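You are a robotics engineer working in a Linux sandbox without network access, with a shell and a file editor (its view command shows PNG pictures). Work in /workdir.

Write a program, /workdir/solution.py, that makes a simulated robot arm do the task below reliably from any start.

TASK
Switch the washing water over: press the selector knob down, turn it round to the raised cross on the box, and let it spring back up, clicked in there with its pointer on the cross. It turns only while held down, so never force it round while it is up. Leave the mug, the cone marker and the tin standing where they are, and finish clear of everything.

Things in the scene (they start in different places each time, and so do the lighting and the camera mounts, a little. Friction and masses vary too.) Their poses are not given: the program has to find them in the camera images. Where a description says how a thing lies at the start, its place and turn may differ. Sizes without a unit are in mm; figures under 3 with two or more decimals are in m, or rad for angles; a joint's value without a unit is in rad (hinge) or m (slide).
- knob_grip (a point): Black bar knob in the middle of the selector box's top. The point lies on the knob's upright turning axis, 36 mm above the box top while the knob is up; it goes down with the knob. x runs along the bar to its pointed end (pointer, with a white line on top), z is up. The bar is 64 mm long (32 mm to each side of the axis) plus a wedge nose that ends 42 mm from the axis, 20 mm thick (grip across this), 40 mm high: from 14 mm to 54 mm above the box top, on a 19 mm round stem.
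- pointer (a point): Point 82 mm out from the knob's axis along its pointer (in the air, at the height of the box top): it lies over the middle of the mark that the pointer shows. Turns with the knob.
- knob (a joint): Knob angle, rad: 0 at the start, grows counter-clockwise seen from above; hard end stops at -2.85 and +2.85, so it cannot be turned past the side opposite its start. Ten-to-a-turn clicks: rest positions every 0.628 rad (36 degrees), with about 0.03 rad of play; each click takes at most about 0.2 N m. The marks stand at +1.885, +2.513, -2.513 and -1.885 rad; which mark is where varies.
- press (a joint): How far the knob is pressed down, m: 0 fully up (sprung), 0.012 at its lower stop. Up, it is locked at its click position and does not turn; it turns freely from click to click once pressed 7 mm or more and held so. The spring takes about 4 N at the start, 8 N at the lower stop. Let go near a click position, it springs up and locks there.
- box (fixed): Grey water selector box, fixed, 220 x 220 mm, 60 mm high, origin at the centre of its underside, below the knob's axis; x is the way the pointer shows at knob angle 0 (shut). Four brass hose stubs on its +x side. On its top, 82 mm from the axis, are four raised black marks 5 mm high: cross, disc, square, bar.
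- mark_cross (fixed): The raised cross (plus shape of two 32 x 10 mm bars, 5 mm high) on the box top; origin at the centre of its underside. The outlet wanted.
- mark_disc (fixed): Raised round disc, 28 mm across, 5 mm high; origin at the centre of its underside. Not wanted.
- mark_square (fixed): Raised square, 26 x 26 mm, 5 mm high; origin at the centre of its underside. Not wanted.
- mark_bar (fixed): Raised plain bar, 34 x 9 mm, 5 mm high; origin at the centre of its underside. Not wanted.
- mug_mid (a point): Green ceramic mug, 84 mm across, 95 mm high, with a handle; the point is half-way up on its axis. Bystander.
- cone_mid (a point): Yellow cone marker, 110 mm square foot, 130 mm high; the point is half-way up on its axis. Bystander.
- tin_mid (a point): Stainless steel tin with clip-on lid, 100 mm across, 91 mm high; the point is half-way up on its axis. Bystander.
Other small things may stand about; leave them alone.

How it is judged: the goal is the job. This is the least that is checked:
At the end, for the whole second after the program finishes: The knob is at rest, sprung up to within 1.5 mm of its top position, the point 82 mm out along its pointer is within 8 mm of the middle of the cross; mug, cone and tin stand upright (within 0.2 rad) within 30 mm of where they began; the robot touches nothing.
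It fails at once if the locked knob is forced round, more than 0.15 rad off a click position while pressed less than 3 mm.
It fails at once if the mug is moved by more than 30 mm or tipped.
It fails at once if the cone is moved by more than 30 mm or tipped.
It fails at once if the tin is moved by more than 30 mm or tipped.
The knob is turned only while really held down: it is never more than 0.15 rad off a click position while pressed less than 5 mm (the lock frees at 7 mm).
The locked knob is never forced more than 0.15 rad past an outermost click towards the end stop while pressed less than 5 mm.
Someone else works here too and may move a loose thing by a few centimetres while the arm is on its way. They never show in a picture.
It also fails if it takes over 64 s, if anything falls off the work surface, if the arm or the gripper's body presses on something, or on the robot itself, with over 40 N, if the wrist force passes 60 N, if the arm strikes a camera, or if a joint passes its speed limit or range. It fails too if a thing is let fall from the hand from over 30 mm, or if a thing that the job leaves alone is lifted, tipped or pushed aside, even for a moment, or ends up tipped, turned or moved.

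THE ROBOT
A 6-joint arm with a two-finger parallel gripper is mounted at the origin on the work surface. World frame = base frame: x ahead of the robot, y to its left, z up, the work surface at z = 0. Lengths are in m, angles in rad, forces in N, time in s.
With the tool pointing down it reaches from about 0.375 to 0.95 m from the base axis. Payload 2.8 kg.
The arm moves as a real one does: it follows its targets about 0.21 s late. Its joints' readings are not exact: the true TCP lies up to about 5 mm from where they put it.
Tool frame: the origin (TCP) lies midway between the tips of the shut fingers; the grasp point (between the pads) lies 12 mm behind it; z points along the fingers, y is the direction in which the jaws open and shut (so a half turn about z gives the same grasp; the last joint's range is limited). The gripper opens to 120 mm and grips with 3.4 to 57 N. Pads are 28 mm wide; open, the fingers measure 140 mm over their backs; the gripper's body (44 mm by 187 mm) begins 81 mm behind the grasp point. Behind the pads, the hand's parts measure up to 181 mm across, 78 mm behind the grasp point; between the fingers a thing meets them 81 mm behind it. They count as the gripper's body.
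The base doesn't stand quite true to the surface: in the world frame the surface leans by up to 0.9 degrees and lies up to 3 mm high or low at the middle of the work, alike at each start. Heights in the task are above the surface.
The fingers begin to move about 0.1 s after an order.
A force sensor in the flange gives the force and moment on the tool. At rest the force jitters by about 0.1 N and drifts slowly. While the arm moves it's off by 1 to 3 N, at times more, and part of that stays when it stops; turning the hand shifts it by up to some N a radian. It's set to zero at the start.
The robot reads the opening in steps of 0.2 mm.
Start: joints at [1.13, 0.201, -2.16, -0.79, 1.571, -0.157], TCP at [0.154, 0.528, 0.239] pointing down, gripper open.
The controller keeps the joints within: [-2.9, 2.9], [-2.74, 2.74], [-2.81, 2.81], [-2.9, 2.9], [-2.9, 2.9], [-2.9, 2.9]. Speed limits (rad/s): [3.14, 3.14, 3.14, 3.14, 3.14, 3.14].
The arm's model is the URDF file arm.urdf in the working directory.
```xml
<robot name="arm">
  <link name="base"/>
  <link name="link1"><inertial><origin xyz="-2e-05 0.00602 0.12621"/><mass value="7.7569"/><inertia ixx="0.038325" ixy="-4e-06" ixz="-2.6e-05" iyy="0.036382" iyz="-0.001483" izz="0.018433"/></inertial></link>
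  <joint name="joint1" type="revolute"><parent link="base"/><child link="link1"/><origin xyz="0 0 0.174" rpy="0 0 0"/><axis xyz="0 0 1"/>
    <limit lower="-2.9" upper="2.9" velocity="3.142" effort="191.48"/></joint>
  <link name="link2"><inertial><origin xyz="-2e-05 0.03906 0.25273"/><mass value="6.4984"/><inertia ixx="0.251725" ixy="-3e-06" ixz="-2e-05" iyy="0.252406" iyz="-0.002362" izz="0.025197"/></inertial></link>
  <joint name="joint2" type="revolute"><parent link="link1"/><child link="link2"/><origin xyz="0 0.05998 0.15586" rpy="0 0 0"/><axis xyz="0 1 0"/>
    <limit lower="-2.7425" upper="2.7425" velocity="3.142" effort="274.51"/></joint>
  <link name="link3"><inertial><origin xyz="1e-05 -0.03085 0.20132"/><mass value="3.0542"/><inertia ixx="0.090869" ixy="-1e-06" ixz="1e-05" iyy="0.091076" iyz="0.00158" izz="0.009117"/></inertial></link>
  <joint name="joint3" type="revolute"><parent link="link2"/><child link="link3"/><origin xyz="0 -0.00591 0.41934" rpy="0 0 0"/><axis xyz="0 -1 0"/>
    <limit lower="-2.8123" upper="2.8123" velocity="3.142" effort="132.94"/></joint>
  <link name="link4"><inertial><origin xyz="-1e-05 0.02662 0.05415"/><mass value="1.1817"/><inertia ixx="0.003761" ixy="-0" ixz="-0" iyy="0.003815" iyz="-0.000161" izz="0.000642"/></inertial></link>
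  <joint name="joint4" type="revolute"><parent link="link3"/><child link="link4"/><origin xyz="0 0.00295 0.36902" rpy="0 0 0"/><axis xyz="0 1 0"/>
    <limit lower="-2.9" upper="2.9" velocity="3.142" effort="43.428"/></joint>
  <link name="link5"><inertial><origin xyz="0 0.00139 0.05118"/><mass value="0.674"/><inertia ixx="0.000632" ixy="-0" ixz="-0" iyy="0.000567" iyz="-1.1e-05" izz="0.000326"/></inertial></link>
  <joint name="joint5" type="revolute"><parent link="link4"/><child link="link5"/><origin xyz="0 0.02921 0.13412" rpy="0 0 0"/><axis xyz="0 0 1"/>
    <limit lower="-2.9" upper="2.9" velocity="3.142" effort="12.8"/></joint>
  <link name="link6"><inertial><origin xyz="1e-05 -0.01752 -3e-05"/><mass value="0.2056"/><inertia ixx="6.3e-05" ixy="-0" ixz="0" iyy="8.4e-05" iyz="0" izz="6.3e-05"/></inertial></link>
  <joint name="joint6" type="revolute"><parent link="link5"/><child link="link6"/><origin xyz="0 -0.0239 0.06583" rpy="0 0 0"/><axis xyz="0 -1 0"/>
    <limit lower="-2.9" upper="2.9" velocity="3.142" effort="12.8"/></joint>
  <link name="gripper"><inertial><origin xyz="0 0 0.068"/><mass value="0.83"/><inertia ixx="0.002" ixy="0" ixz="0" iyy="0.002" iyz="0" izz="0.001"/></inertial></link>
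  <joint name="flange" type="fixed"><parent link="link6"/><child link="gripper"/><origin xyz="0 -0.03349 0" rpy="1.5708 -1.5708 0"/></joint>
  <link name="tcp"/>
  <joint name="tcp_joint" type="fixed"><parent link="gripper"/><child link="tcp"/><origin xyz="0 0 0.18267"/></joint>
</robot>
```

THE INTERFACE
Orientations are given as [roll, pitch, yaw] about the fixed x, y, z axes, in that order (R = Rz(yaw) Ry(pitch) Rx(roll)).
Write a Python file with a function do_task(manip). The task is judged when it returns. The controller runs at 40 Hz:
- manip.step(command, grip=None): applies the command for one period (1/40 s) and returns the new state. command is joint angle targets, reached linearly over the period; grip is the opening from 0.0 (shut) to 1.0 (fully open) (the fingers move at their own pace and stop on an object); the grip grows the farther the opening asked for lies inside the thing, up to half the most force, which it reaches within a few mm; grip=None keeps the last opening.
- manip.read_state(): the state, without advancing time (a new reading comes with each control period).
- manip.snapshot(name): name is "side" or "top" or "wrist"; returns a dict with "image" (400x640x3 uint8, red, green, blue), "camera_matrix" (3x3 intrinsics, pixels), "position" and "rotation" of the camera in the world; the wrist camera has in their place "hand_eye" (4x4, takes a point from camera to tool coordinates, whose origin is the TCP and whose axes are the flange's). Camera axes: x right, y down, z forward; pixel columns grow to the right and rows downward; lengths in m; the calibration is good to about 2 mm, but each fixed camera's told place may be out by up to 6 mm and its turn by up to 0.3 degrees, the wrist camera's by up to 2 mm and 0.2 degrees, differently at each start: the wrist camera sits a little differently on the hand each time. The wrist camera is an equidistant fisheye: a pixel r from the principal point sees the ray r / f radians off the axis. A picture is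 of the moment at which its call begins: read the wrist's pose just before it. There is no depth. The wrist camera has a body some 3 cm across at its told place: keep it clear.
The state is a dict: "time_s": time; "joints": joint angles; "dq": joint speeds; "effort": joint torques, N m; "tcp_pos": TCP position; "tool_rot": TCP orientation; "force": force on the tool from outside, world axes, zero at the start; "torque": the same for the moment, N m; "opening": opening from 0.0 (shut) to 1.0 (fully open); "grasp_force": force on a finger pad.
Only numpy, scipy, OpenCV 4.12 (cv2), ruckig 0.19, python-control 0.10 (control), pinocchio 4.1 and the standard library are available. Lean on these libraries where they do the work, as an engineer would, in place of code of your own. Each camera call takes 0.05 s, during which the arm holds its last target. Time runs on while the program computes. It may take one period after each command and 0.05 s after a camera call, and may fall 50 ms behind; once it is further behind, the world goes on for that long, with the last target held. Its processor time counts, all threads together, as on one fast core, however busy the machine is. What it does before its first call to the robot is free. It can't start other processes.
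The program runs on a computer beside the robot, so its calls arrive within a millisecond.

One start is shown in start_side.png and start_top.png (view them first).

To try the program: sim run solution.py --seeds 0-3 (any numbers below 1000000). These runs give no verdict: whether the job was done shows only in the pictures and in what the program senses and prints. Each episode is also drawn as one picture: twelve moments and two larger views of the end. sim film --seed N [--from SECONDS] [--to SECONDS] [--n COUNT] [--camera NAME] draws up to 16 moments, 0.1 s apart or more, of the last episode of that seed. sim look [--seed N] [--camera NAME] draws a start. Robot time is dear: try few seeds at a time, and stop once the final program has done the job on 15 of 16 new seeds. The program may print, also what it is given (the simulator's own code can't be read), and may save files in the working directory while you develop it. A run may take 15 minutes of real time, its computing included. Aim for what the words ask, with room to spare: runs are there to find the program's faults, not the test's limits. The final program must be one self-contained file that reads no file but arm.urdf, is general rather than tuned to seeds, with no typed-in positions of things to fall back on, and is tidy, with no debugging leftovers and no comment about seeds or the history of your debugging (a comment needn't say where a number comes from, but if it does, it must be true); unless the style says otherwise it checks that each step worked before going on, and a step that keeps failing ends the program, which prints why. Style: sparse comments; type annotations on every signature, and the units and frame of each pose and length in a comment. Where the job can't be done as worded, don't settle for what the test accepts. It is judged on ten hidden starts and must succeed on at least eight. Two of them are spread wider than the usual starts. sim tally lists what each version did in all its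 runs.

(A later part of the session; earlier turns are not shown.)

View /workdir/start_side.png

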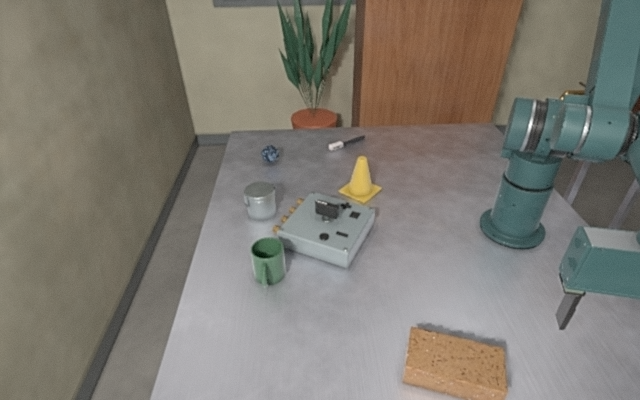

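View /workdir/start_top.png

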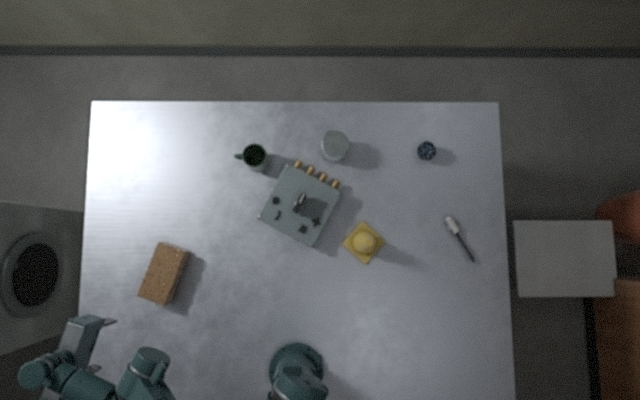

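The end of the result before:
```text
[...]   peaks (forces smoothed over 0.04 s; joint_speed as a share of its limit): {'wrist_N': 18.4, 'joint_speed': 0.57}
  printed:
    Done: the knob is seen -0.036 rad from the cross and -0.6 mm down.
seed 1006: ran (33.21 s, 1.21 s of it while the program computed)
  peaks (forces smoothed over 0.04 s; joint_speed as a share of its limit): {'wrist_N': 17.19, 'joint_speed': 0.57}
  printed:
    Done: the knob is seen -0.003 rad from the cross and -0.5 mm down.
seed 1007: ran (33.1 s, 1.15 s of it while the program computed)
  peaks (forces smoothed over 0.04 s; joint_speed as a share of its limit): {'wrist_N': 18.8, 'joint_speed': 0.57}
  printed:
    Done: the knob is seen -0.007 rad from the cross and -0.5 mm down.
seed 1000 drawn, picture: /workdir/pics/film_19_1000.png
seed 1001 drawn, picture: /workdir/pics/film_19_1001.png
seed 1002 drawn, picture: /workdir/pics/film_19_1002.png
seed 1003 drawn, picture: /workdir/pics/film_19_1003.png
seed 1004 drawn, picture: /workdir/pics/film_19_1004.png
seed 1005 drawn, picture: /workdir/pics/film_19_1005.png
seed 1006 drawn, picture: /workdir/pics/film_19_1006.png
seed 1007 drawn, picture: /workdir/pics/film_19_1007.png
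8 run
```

```bash
cd /workdir; sim run solution.py --seeds 1008-1015 | grep -v drawn; python3 -c "
import cv2,glob,numpy as np
F=[glob.glob(f'pics/film_*_{s}.png')[0] for s in range(1000,1016)]
T=[cv2.resize(cv2.imread(f)[675:,:600],(480,360),interpolation=cv2.INTER_AREA) for f in F]
cv2.imwrite('m.png',np.vstack([np.hstack(T[i:i+4]) for i in range(0,16,4)]))
T=[np.vstack([cv2.imread(f)[30:190,:240],cv2.imread(f)[480:640,900:1140]]) for f in F]
cv2.imwrite('m2.png',np.vstack([np.hstack(T[i:i+8]) for i in range(0,16,8)]))"; sim tally
```

View /workdir/m.png

View /workdir/m2.png

```text
seed 1008: ran (31.92 s, 1.22 s of it while the program computed)
  peaks (forces smoothed over 0.04 s; joint_speed as a share of its limit): {'wrist_N': 16.06, 'joint_speed': 0.56}
  printed:
    Done: the knob is seen -0.014 rad from the cross and 0.4 mm down.
seed 1009: ran (34.08 s, 1.1 s of it while the program computed)
  peaks (forces smoothed over 0.04 s; joint_speed as a share of its limit): {'wrist_N': 18.29, 'joint_speed': 0.57}
  printed:
    Done: the knob is seen +0.003 rad from the cross and -0.3 mm down.
seed 1010: ran (32.44 s, 1.14 s of it while the program computed)
  peaks (forces smoothed over 0.04 s; joint_speed as a share of its limit): {'wrist_N': 17.67, 'joint_speed': 0.56}
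  printed:
    Done: the knob is seen -0.020 rad from the cross and -0.5 mm down.
seed 1011: ran (33.06 s, 1.18 s of it while the program computed)
  peaks (forces smoothed over 0.04 s; joint_speed as a share of its limit): {'wrist_N': 17.62, 'joint_speed': 0.57}
  printed:
    Done: the knob is seen +0.008 rad from the cross and -0.7 mm down.
seed 1012: ran (33.32 s, 1.27 s of it while the program computed)
  peaks (forces smoothed over 0.04 s; joint_speed as a share of its limit): {'wrist_N': 17.95, 'joint_speed': 0.57}
  printed:
    Done: the knob is seen -0.010 rad from the cross and 0.1 mm down.
seed 1013: ran (34.31 s, 1.28 s of it while the program computed)
  peaks (forces smoothed over 0.04 s; joint_speed as a share of its limit): {'wrist_N': 18.95, 'joint_speed': 0.57}
  printed:
    Done: the knob is seen -0.003 rad from the cross and -0.2 mm down.
seed 1014: ran (34.34 s, 1.24 s of it while the program computed)
  peaks (forces smoothed over 0.04 s; joint_speed as a share of its limit): {'wrist_N': 18.21, 'joint_speed': 0.57}
  printed:
    Done: the knob is seen +0.012 rad from the cross and 0.2 mm down.
seed 1015: ran (32.79 s, 1.29 s of it while the program computed)
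  peaks (forces smoothed over 0.04 s; joint_speed as a share of its limit): {'wrist_N': 17.64, 'joint_speed': 0.57}
  printed:
    Done: the knob is seen -0.014 rad from the cross and -0.4 mm down.
8 run
version 1, probe.py: 2 runs, on seeds 1-2; peak wrist force 0 N, highest fall 0 mm, largest shift of a thing to be left alone 0 mm
version 2, probe.py: 3 runs, on seeds 5,15-16; peak wrist force 1 N, highest fall 0 mm, largest shift of a thing to be left alone 0 mm
version 3, dev.py: 2 runs, on seeds 0-1; peak wrist force 14 N, highest fall 0 mm, largest shift of a thing to be left alone 0 mm
version 4, dev.py: 3 runs, on seeds 14-15,30; peak wrist force 19 N, highest fall 0 mm, largest shift of a thing to be left alone 0 mm
version 5, fault.py: 1 runs, on seeds 25; peak wrist force 18 N, highest fall 0 mm, largest shift of a thing to be left alone 0 mm
version 6, solution.py as it stands: 16 runs, on seeds 1000-1015; peak wrist force 19 N, highest fall 0 mm, largest shift of a thing to be left alone 0 mm
```

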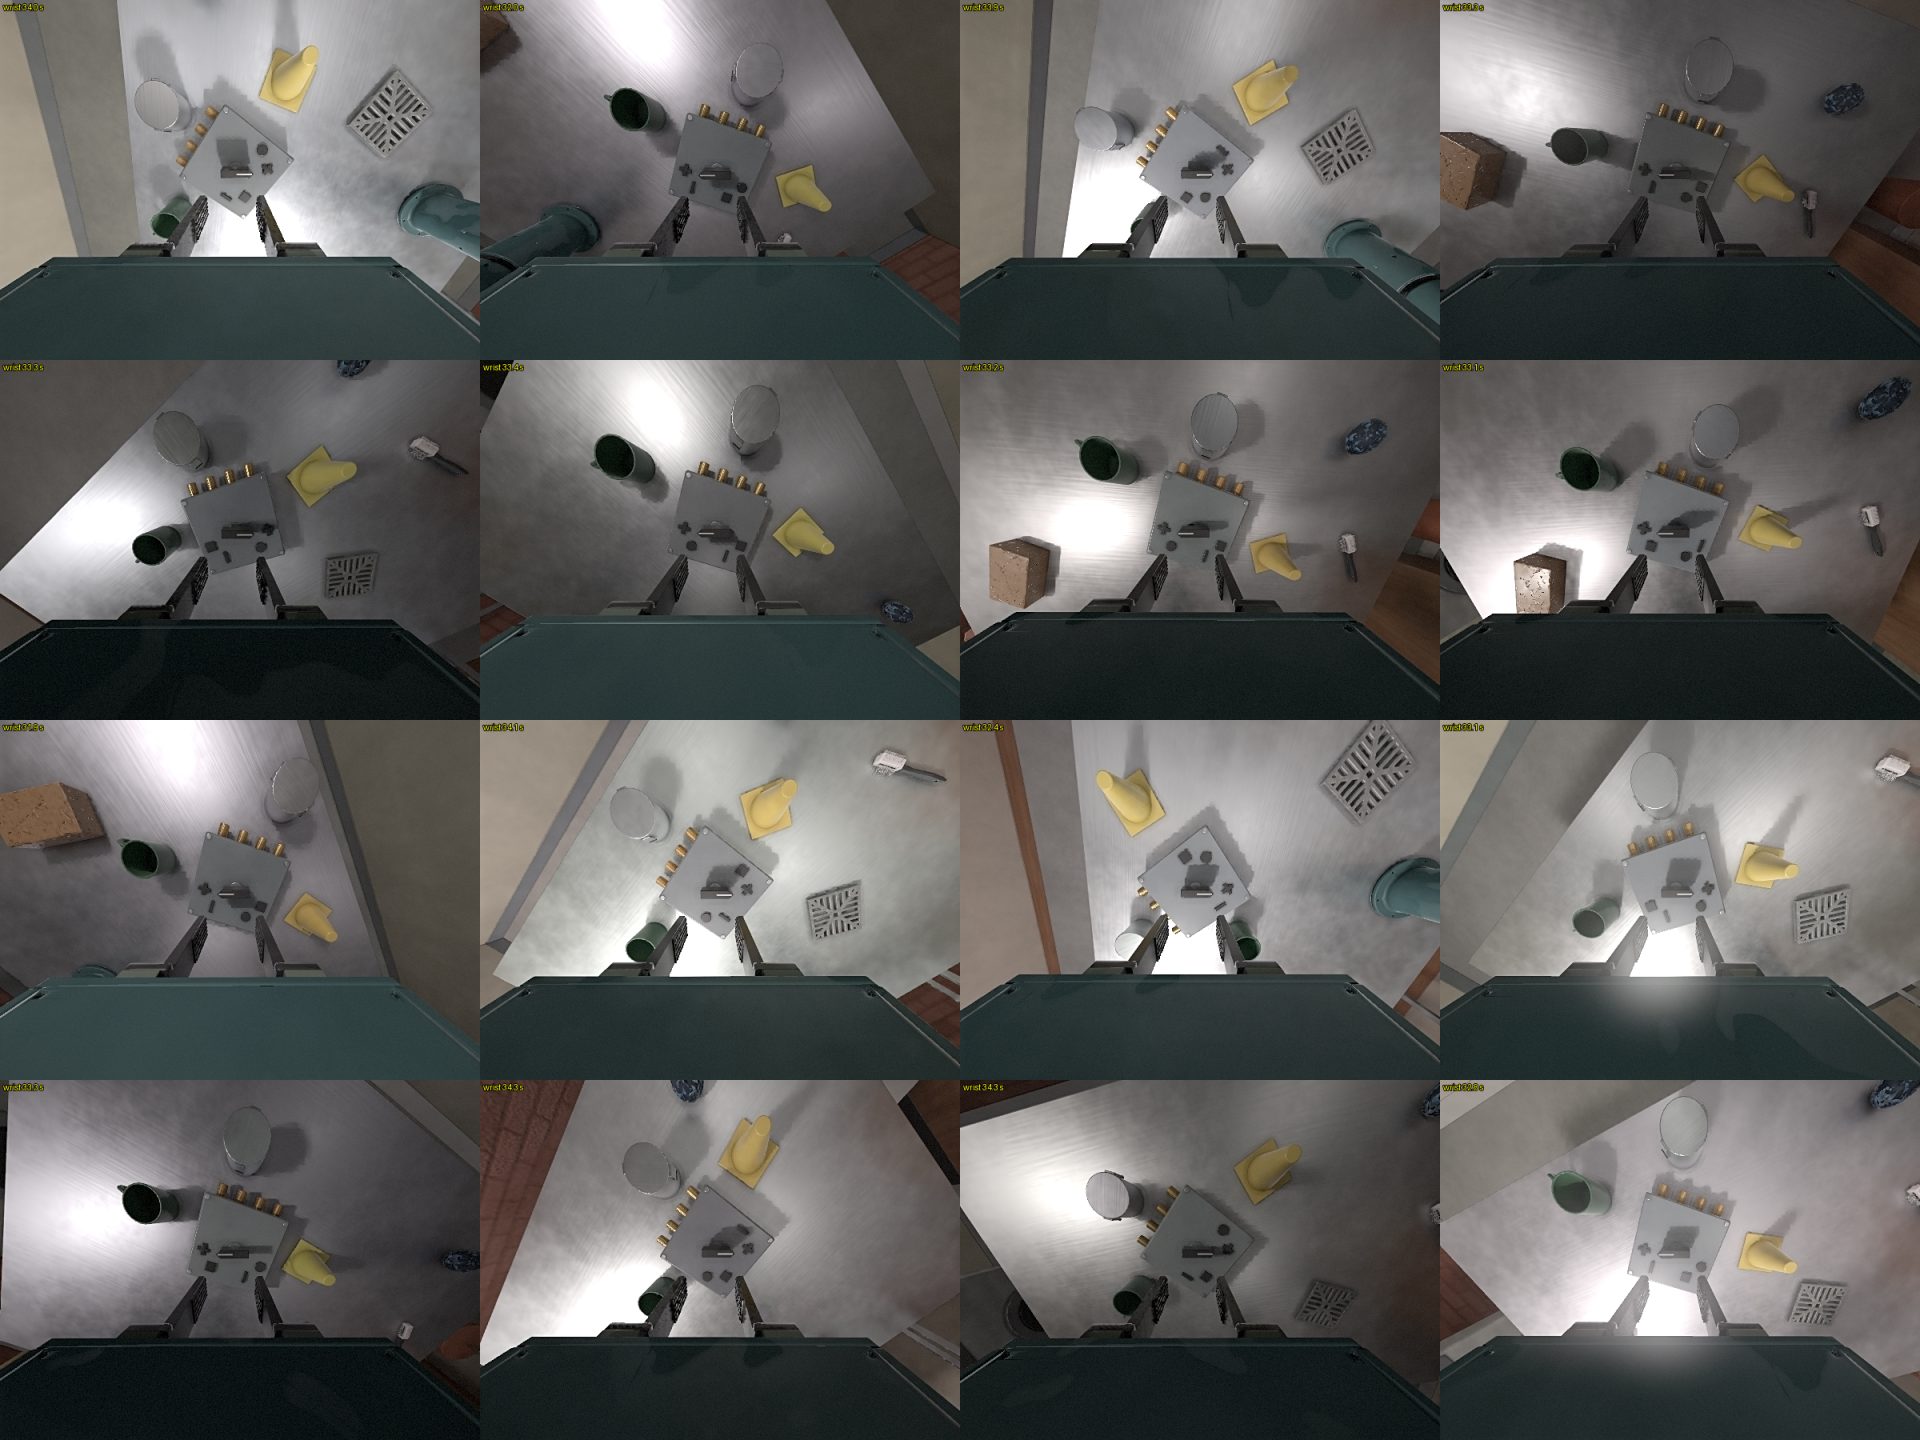

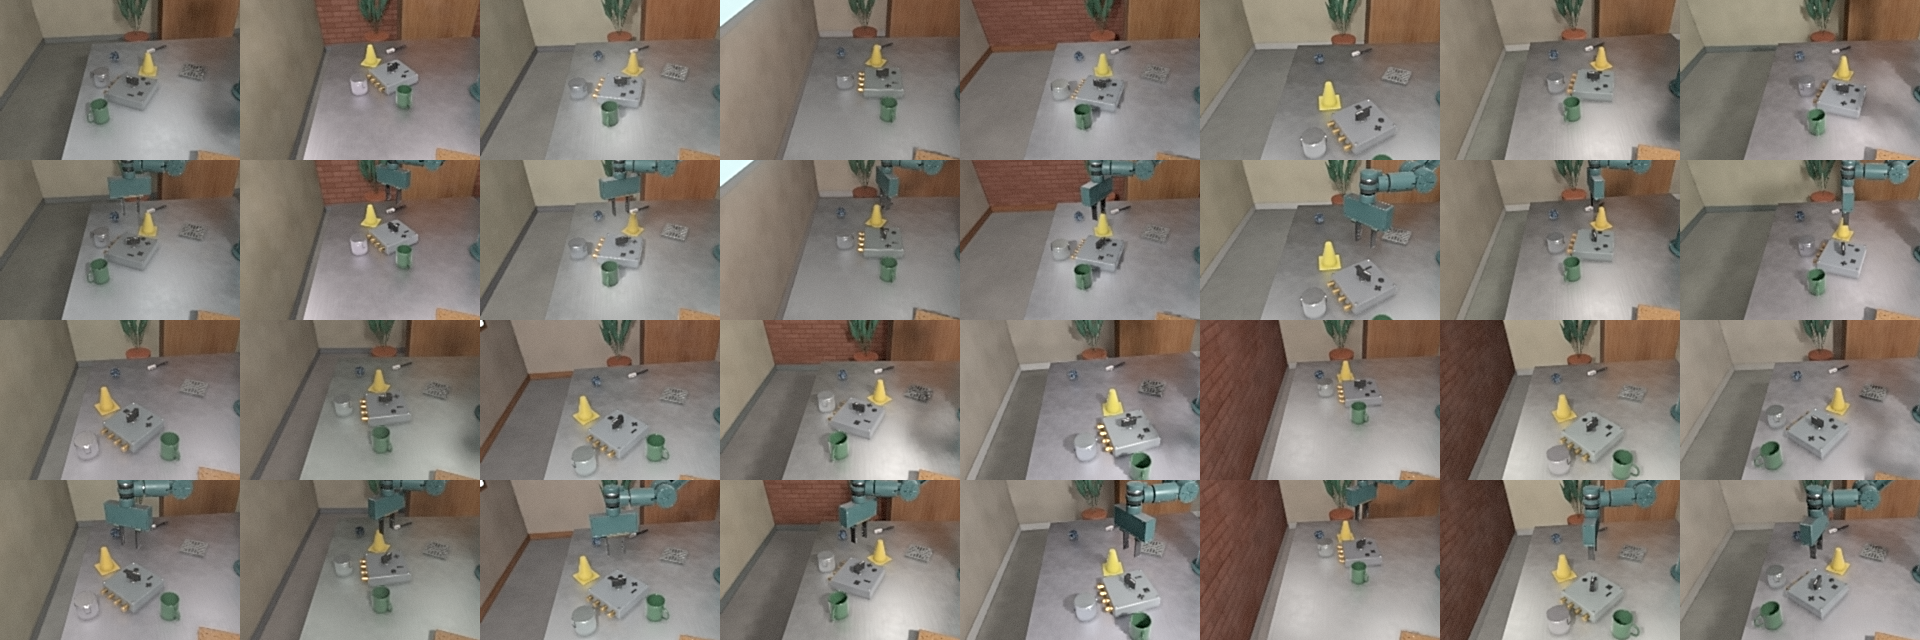

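```bash
cd /workdir; python3 -c "
import cv2,glob,numpy as np
F=[glob.glob(f'pics/film_*_{s}.png')[0] for s in range(1000,1016)]
T=[cv2.convertScaleAbs(cv2.resize(cv2.imread(f)[675+160:675+260,225:365],None,fx=3,fy=3,interpolation=cv2.INTER_CUBIC),alpha=1.5) for f in F]
cv2.imwrite('m.png',np.vstack([np.hstack(T[i:i+4]) for i in range(0,16,4)]))"; rm -rf dev.py fault.py probe.py part_top.py t.py t2.py p.py wrap.txt d m2.png __pycache__; ls
```

View /workdir/m.png

```text
arm.urdf
m.png
pics
solution.py
start_side.png
start_top.png
```

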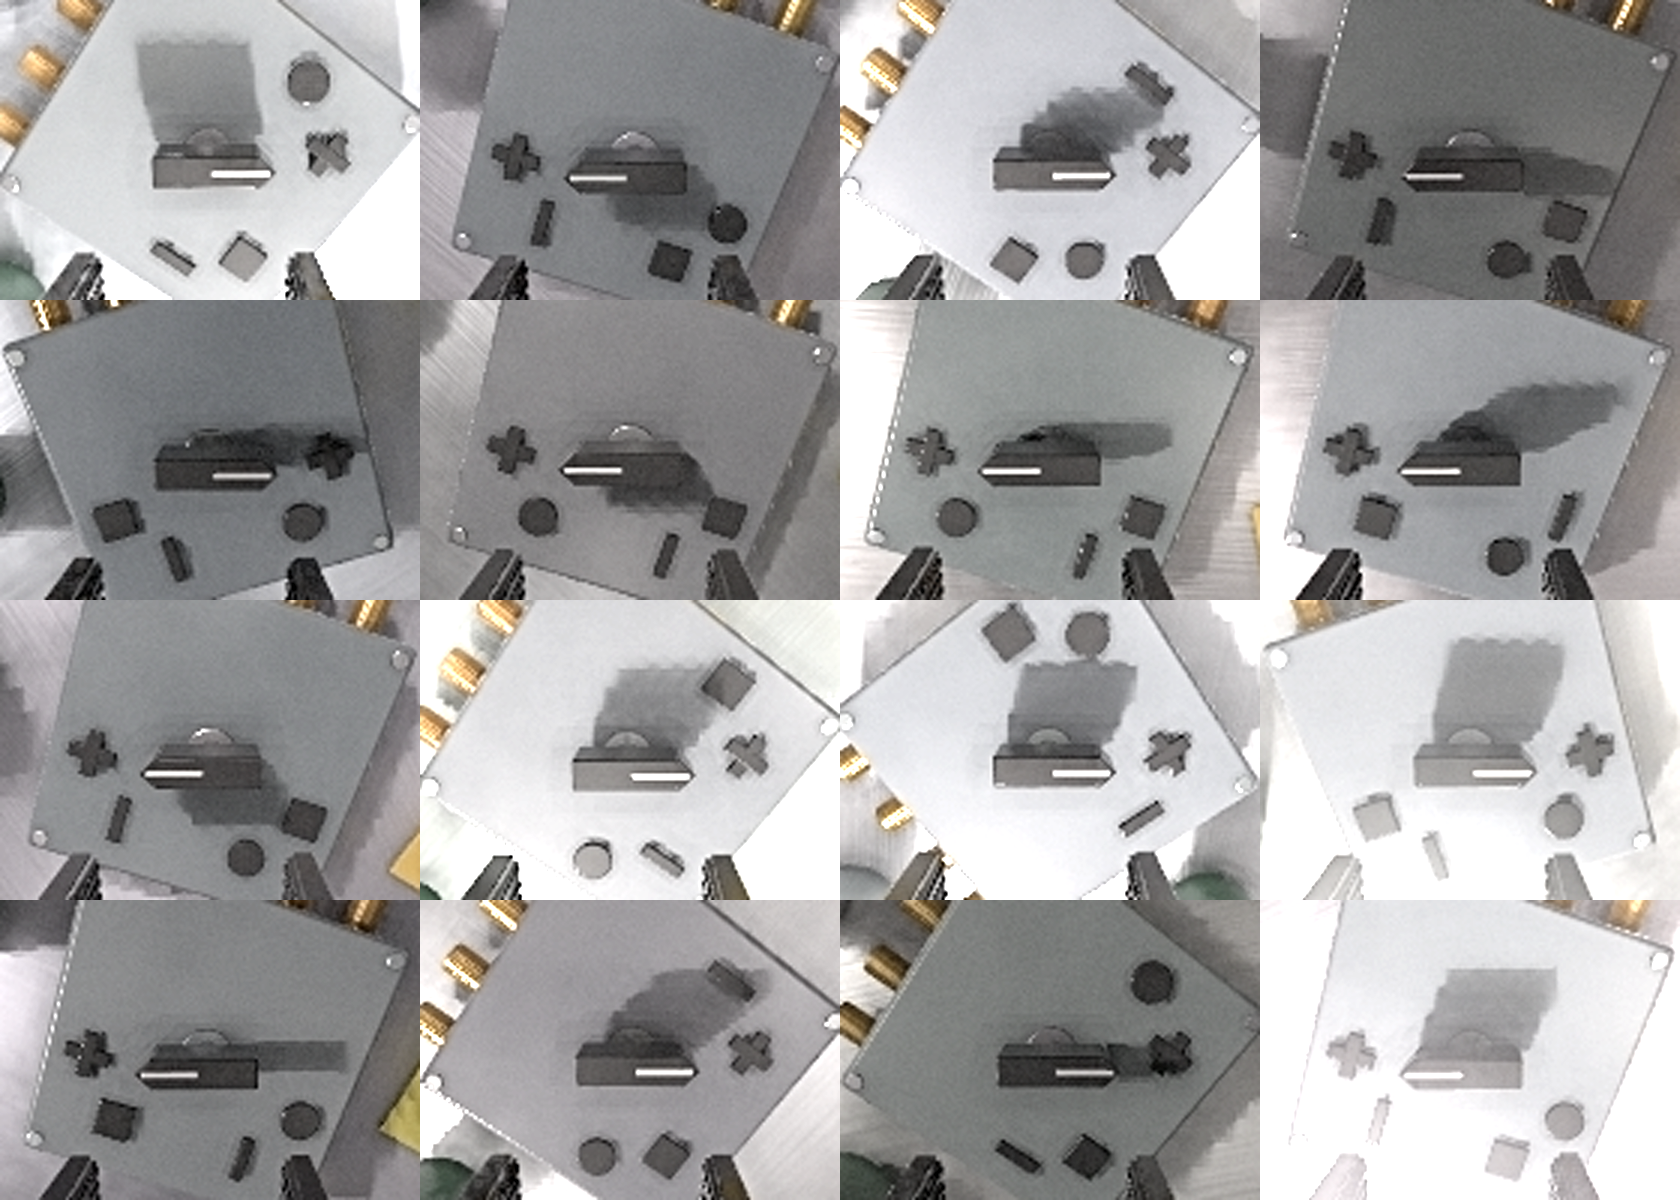

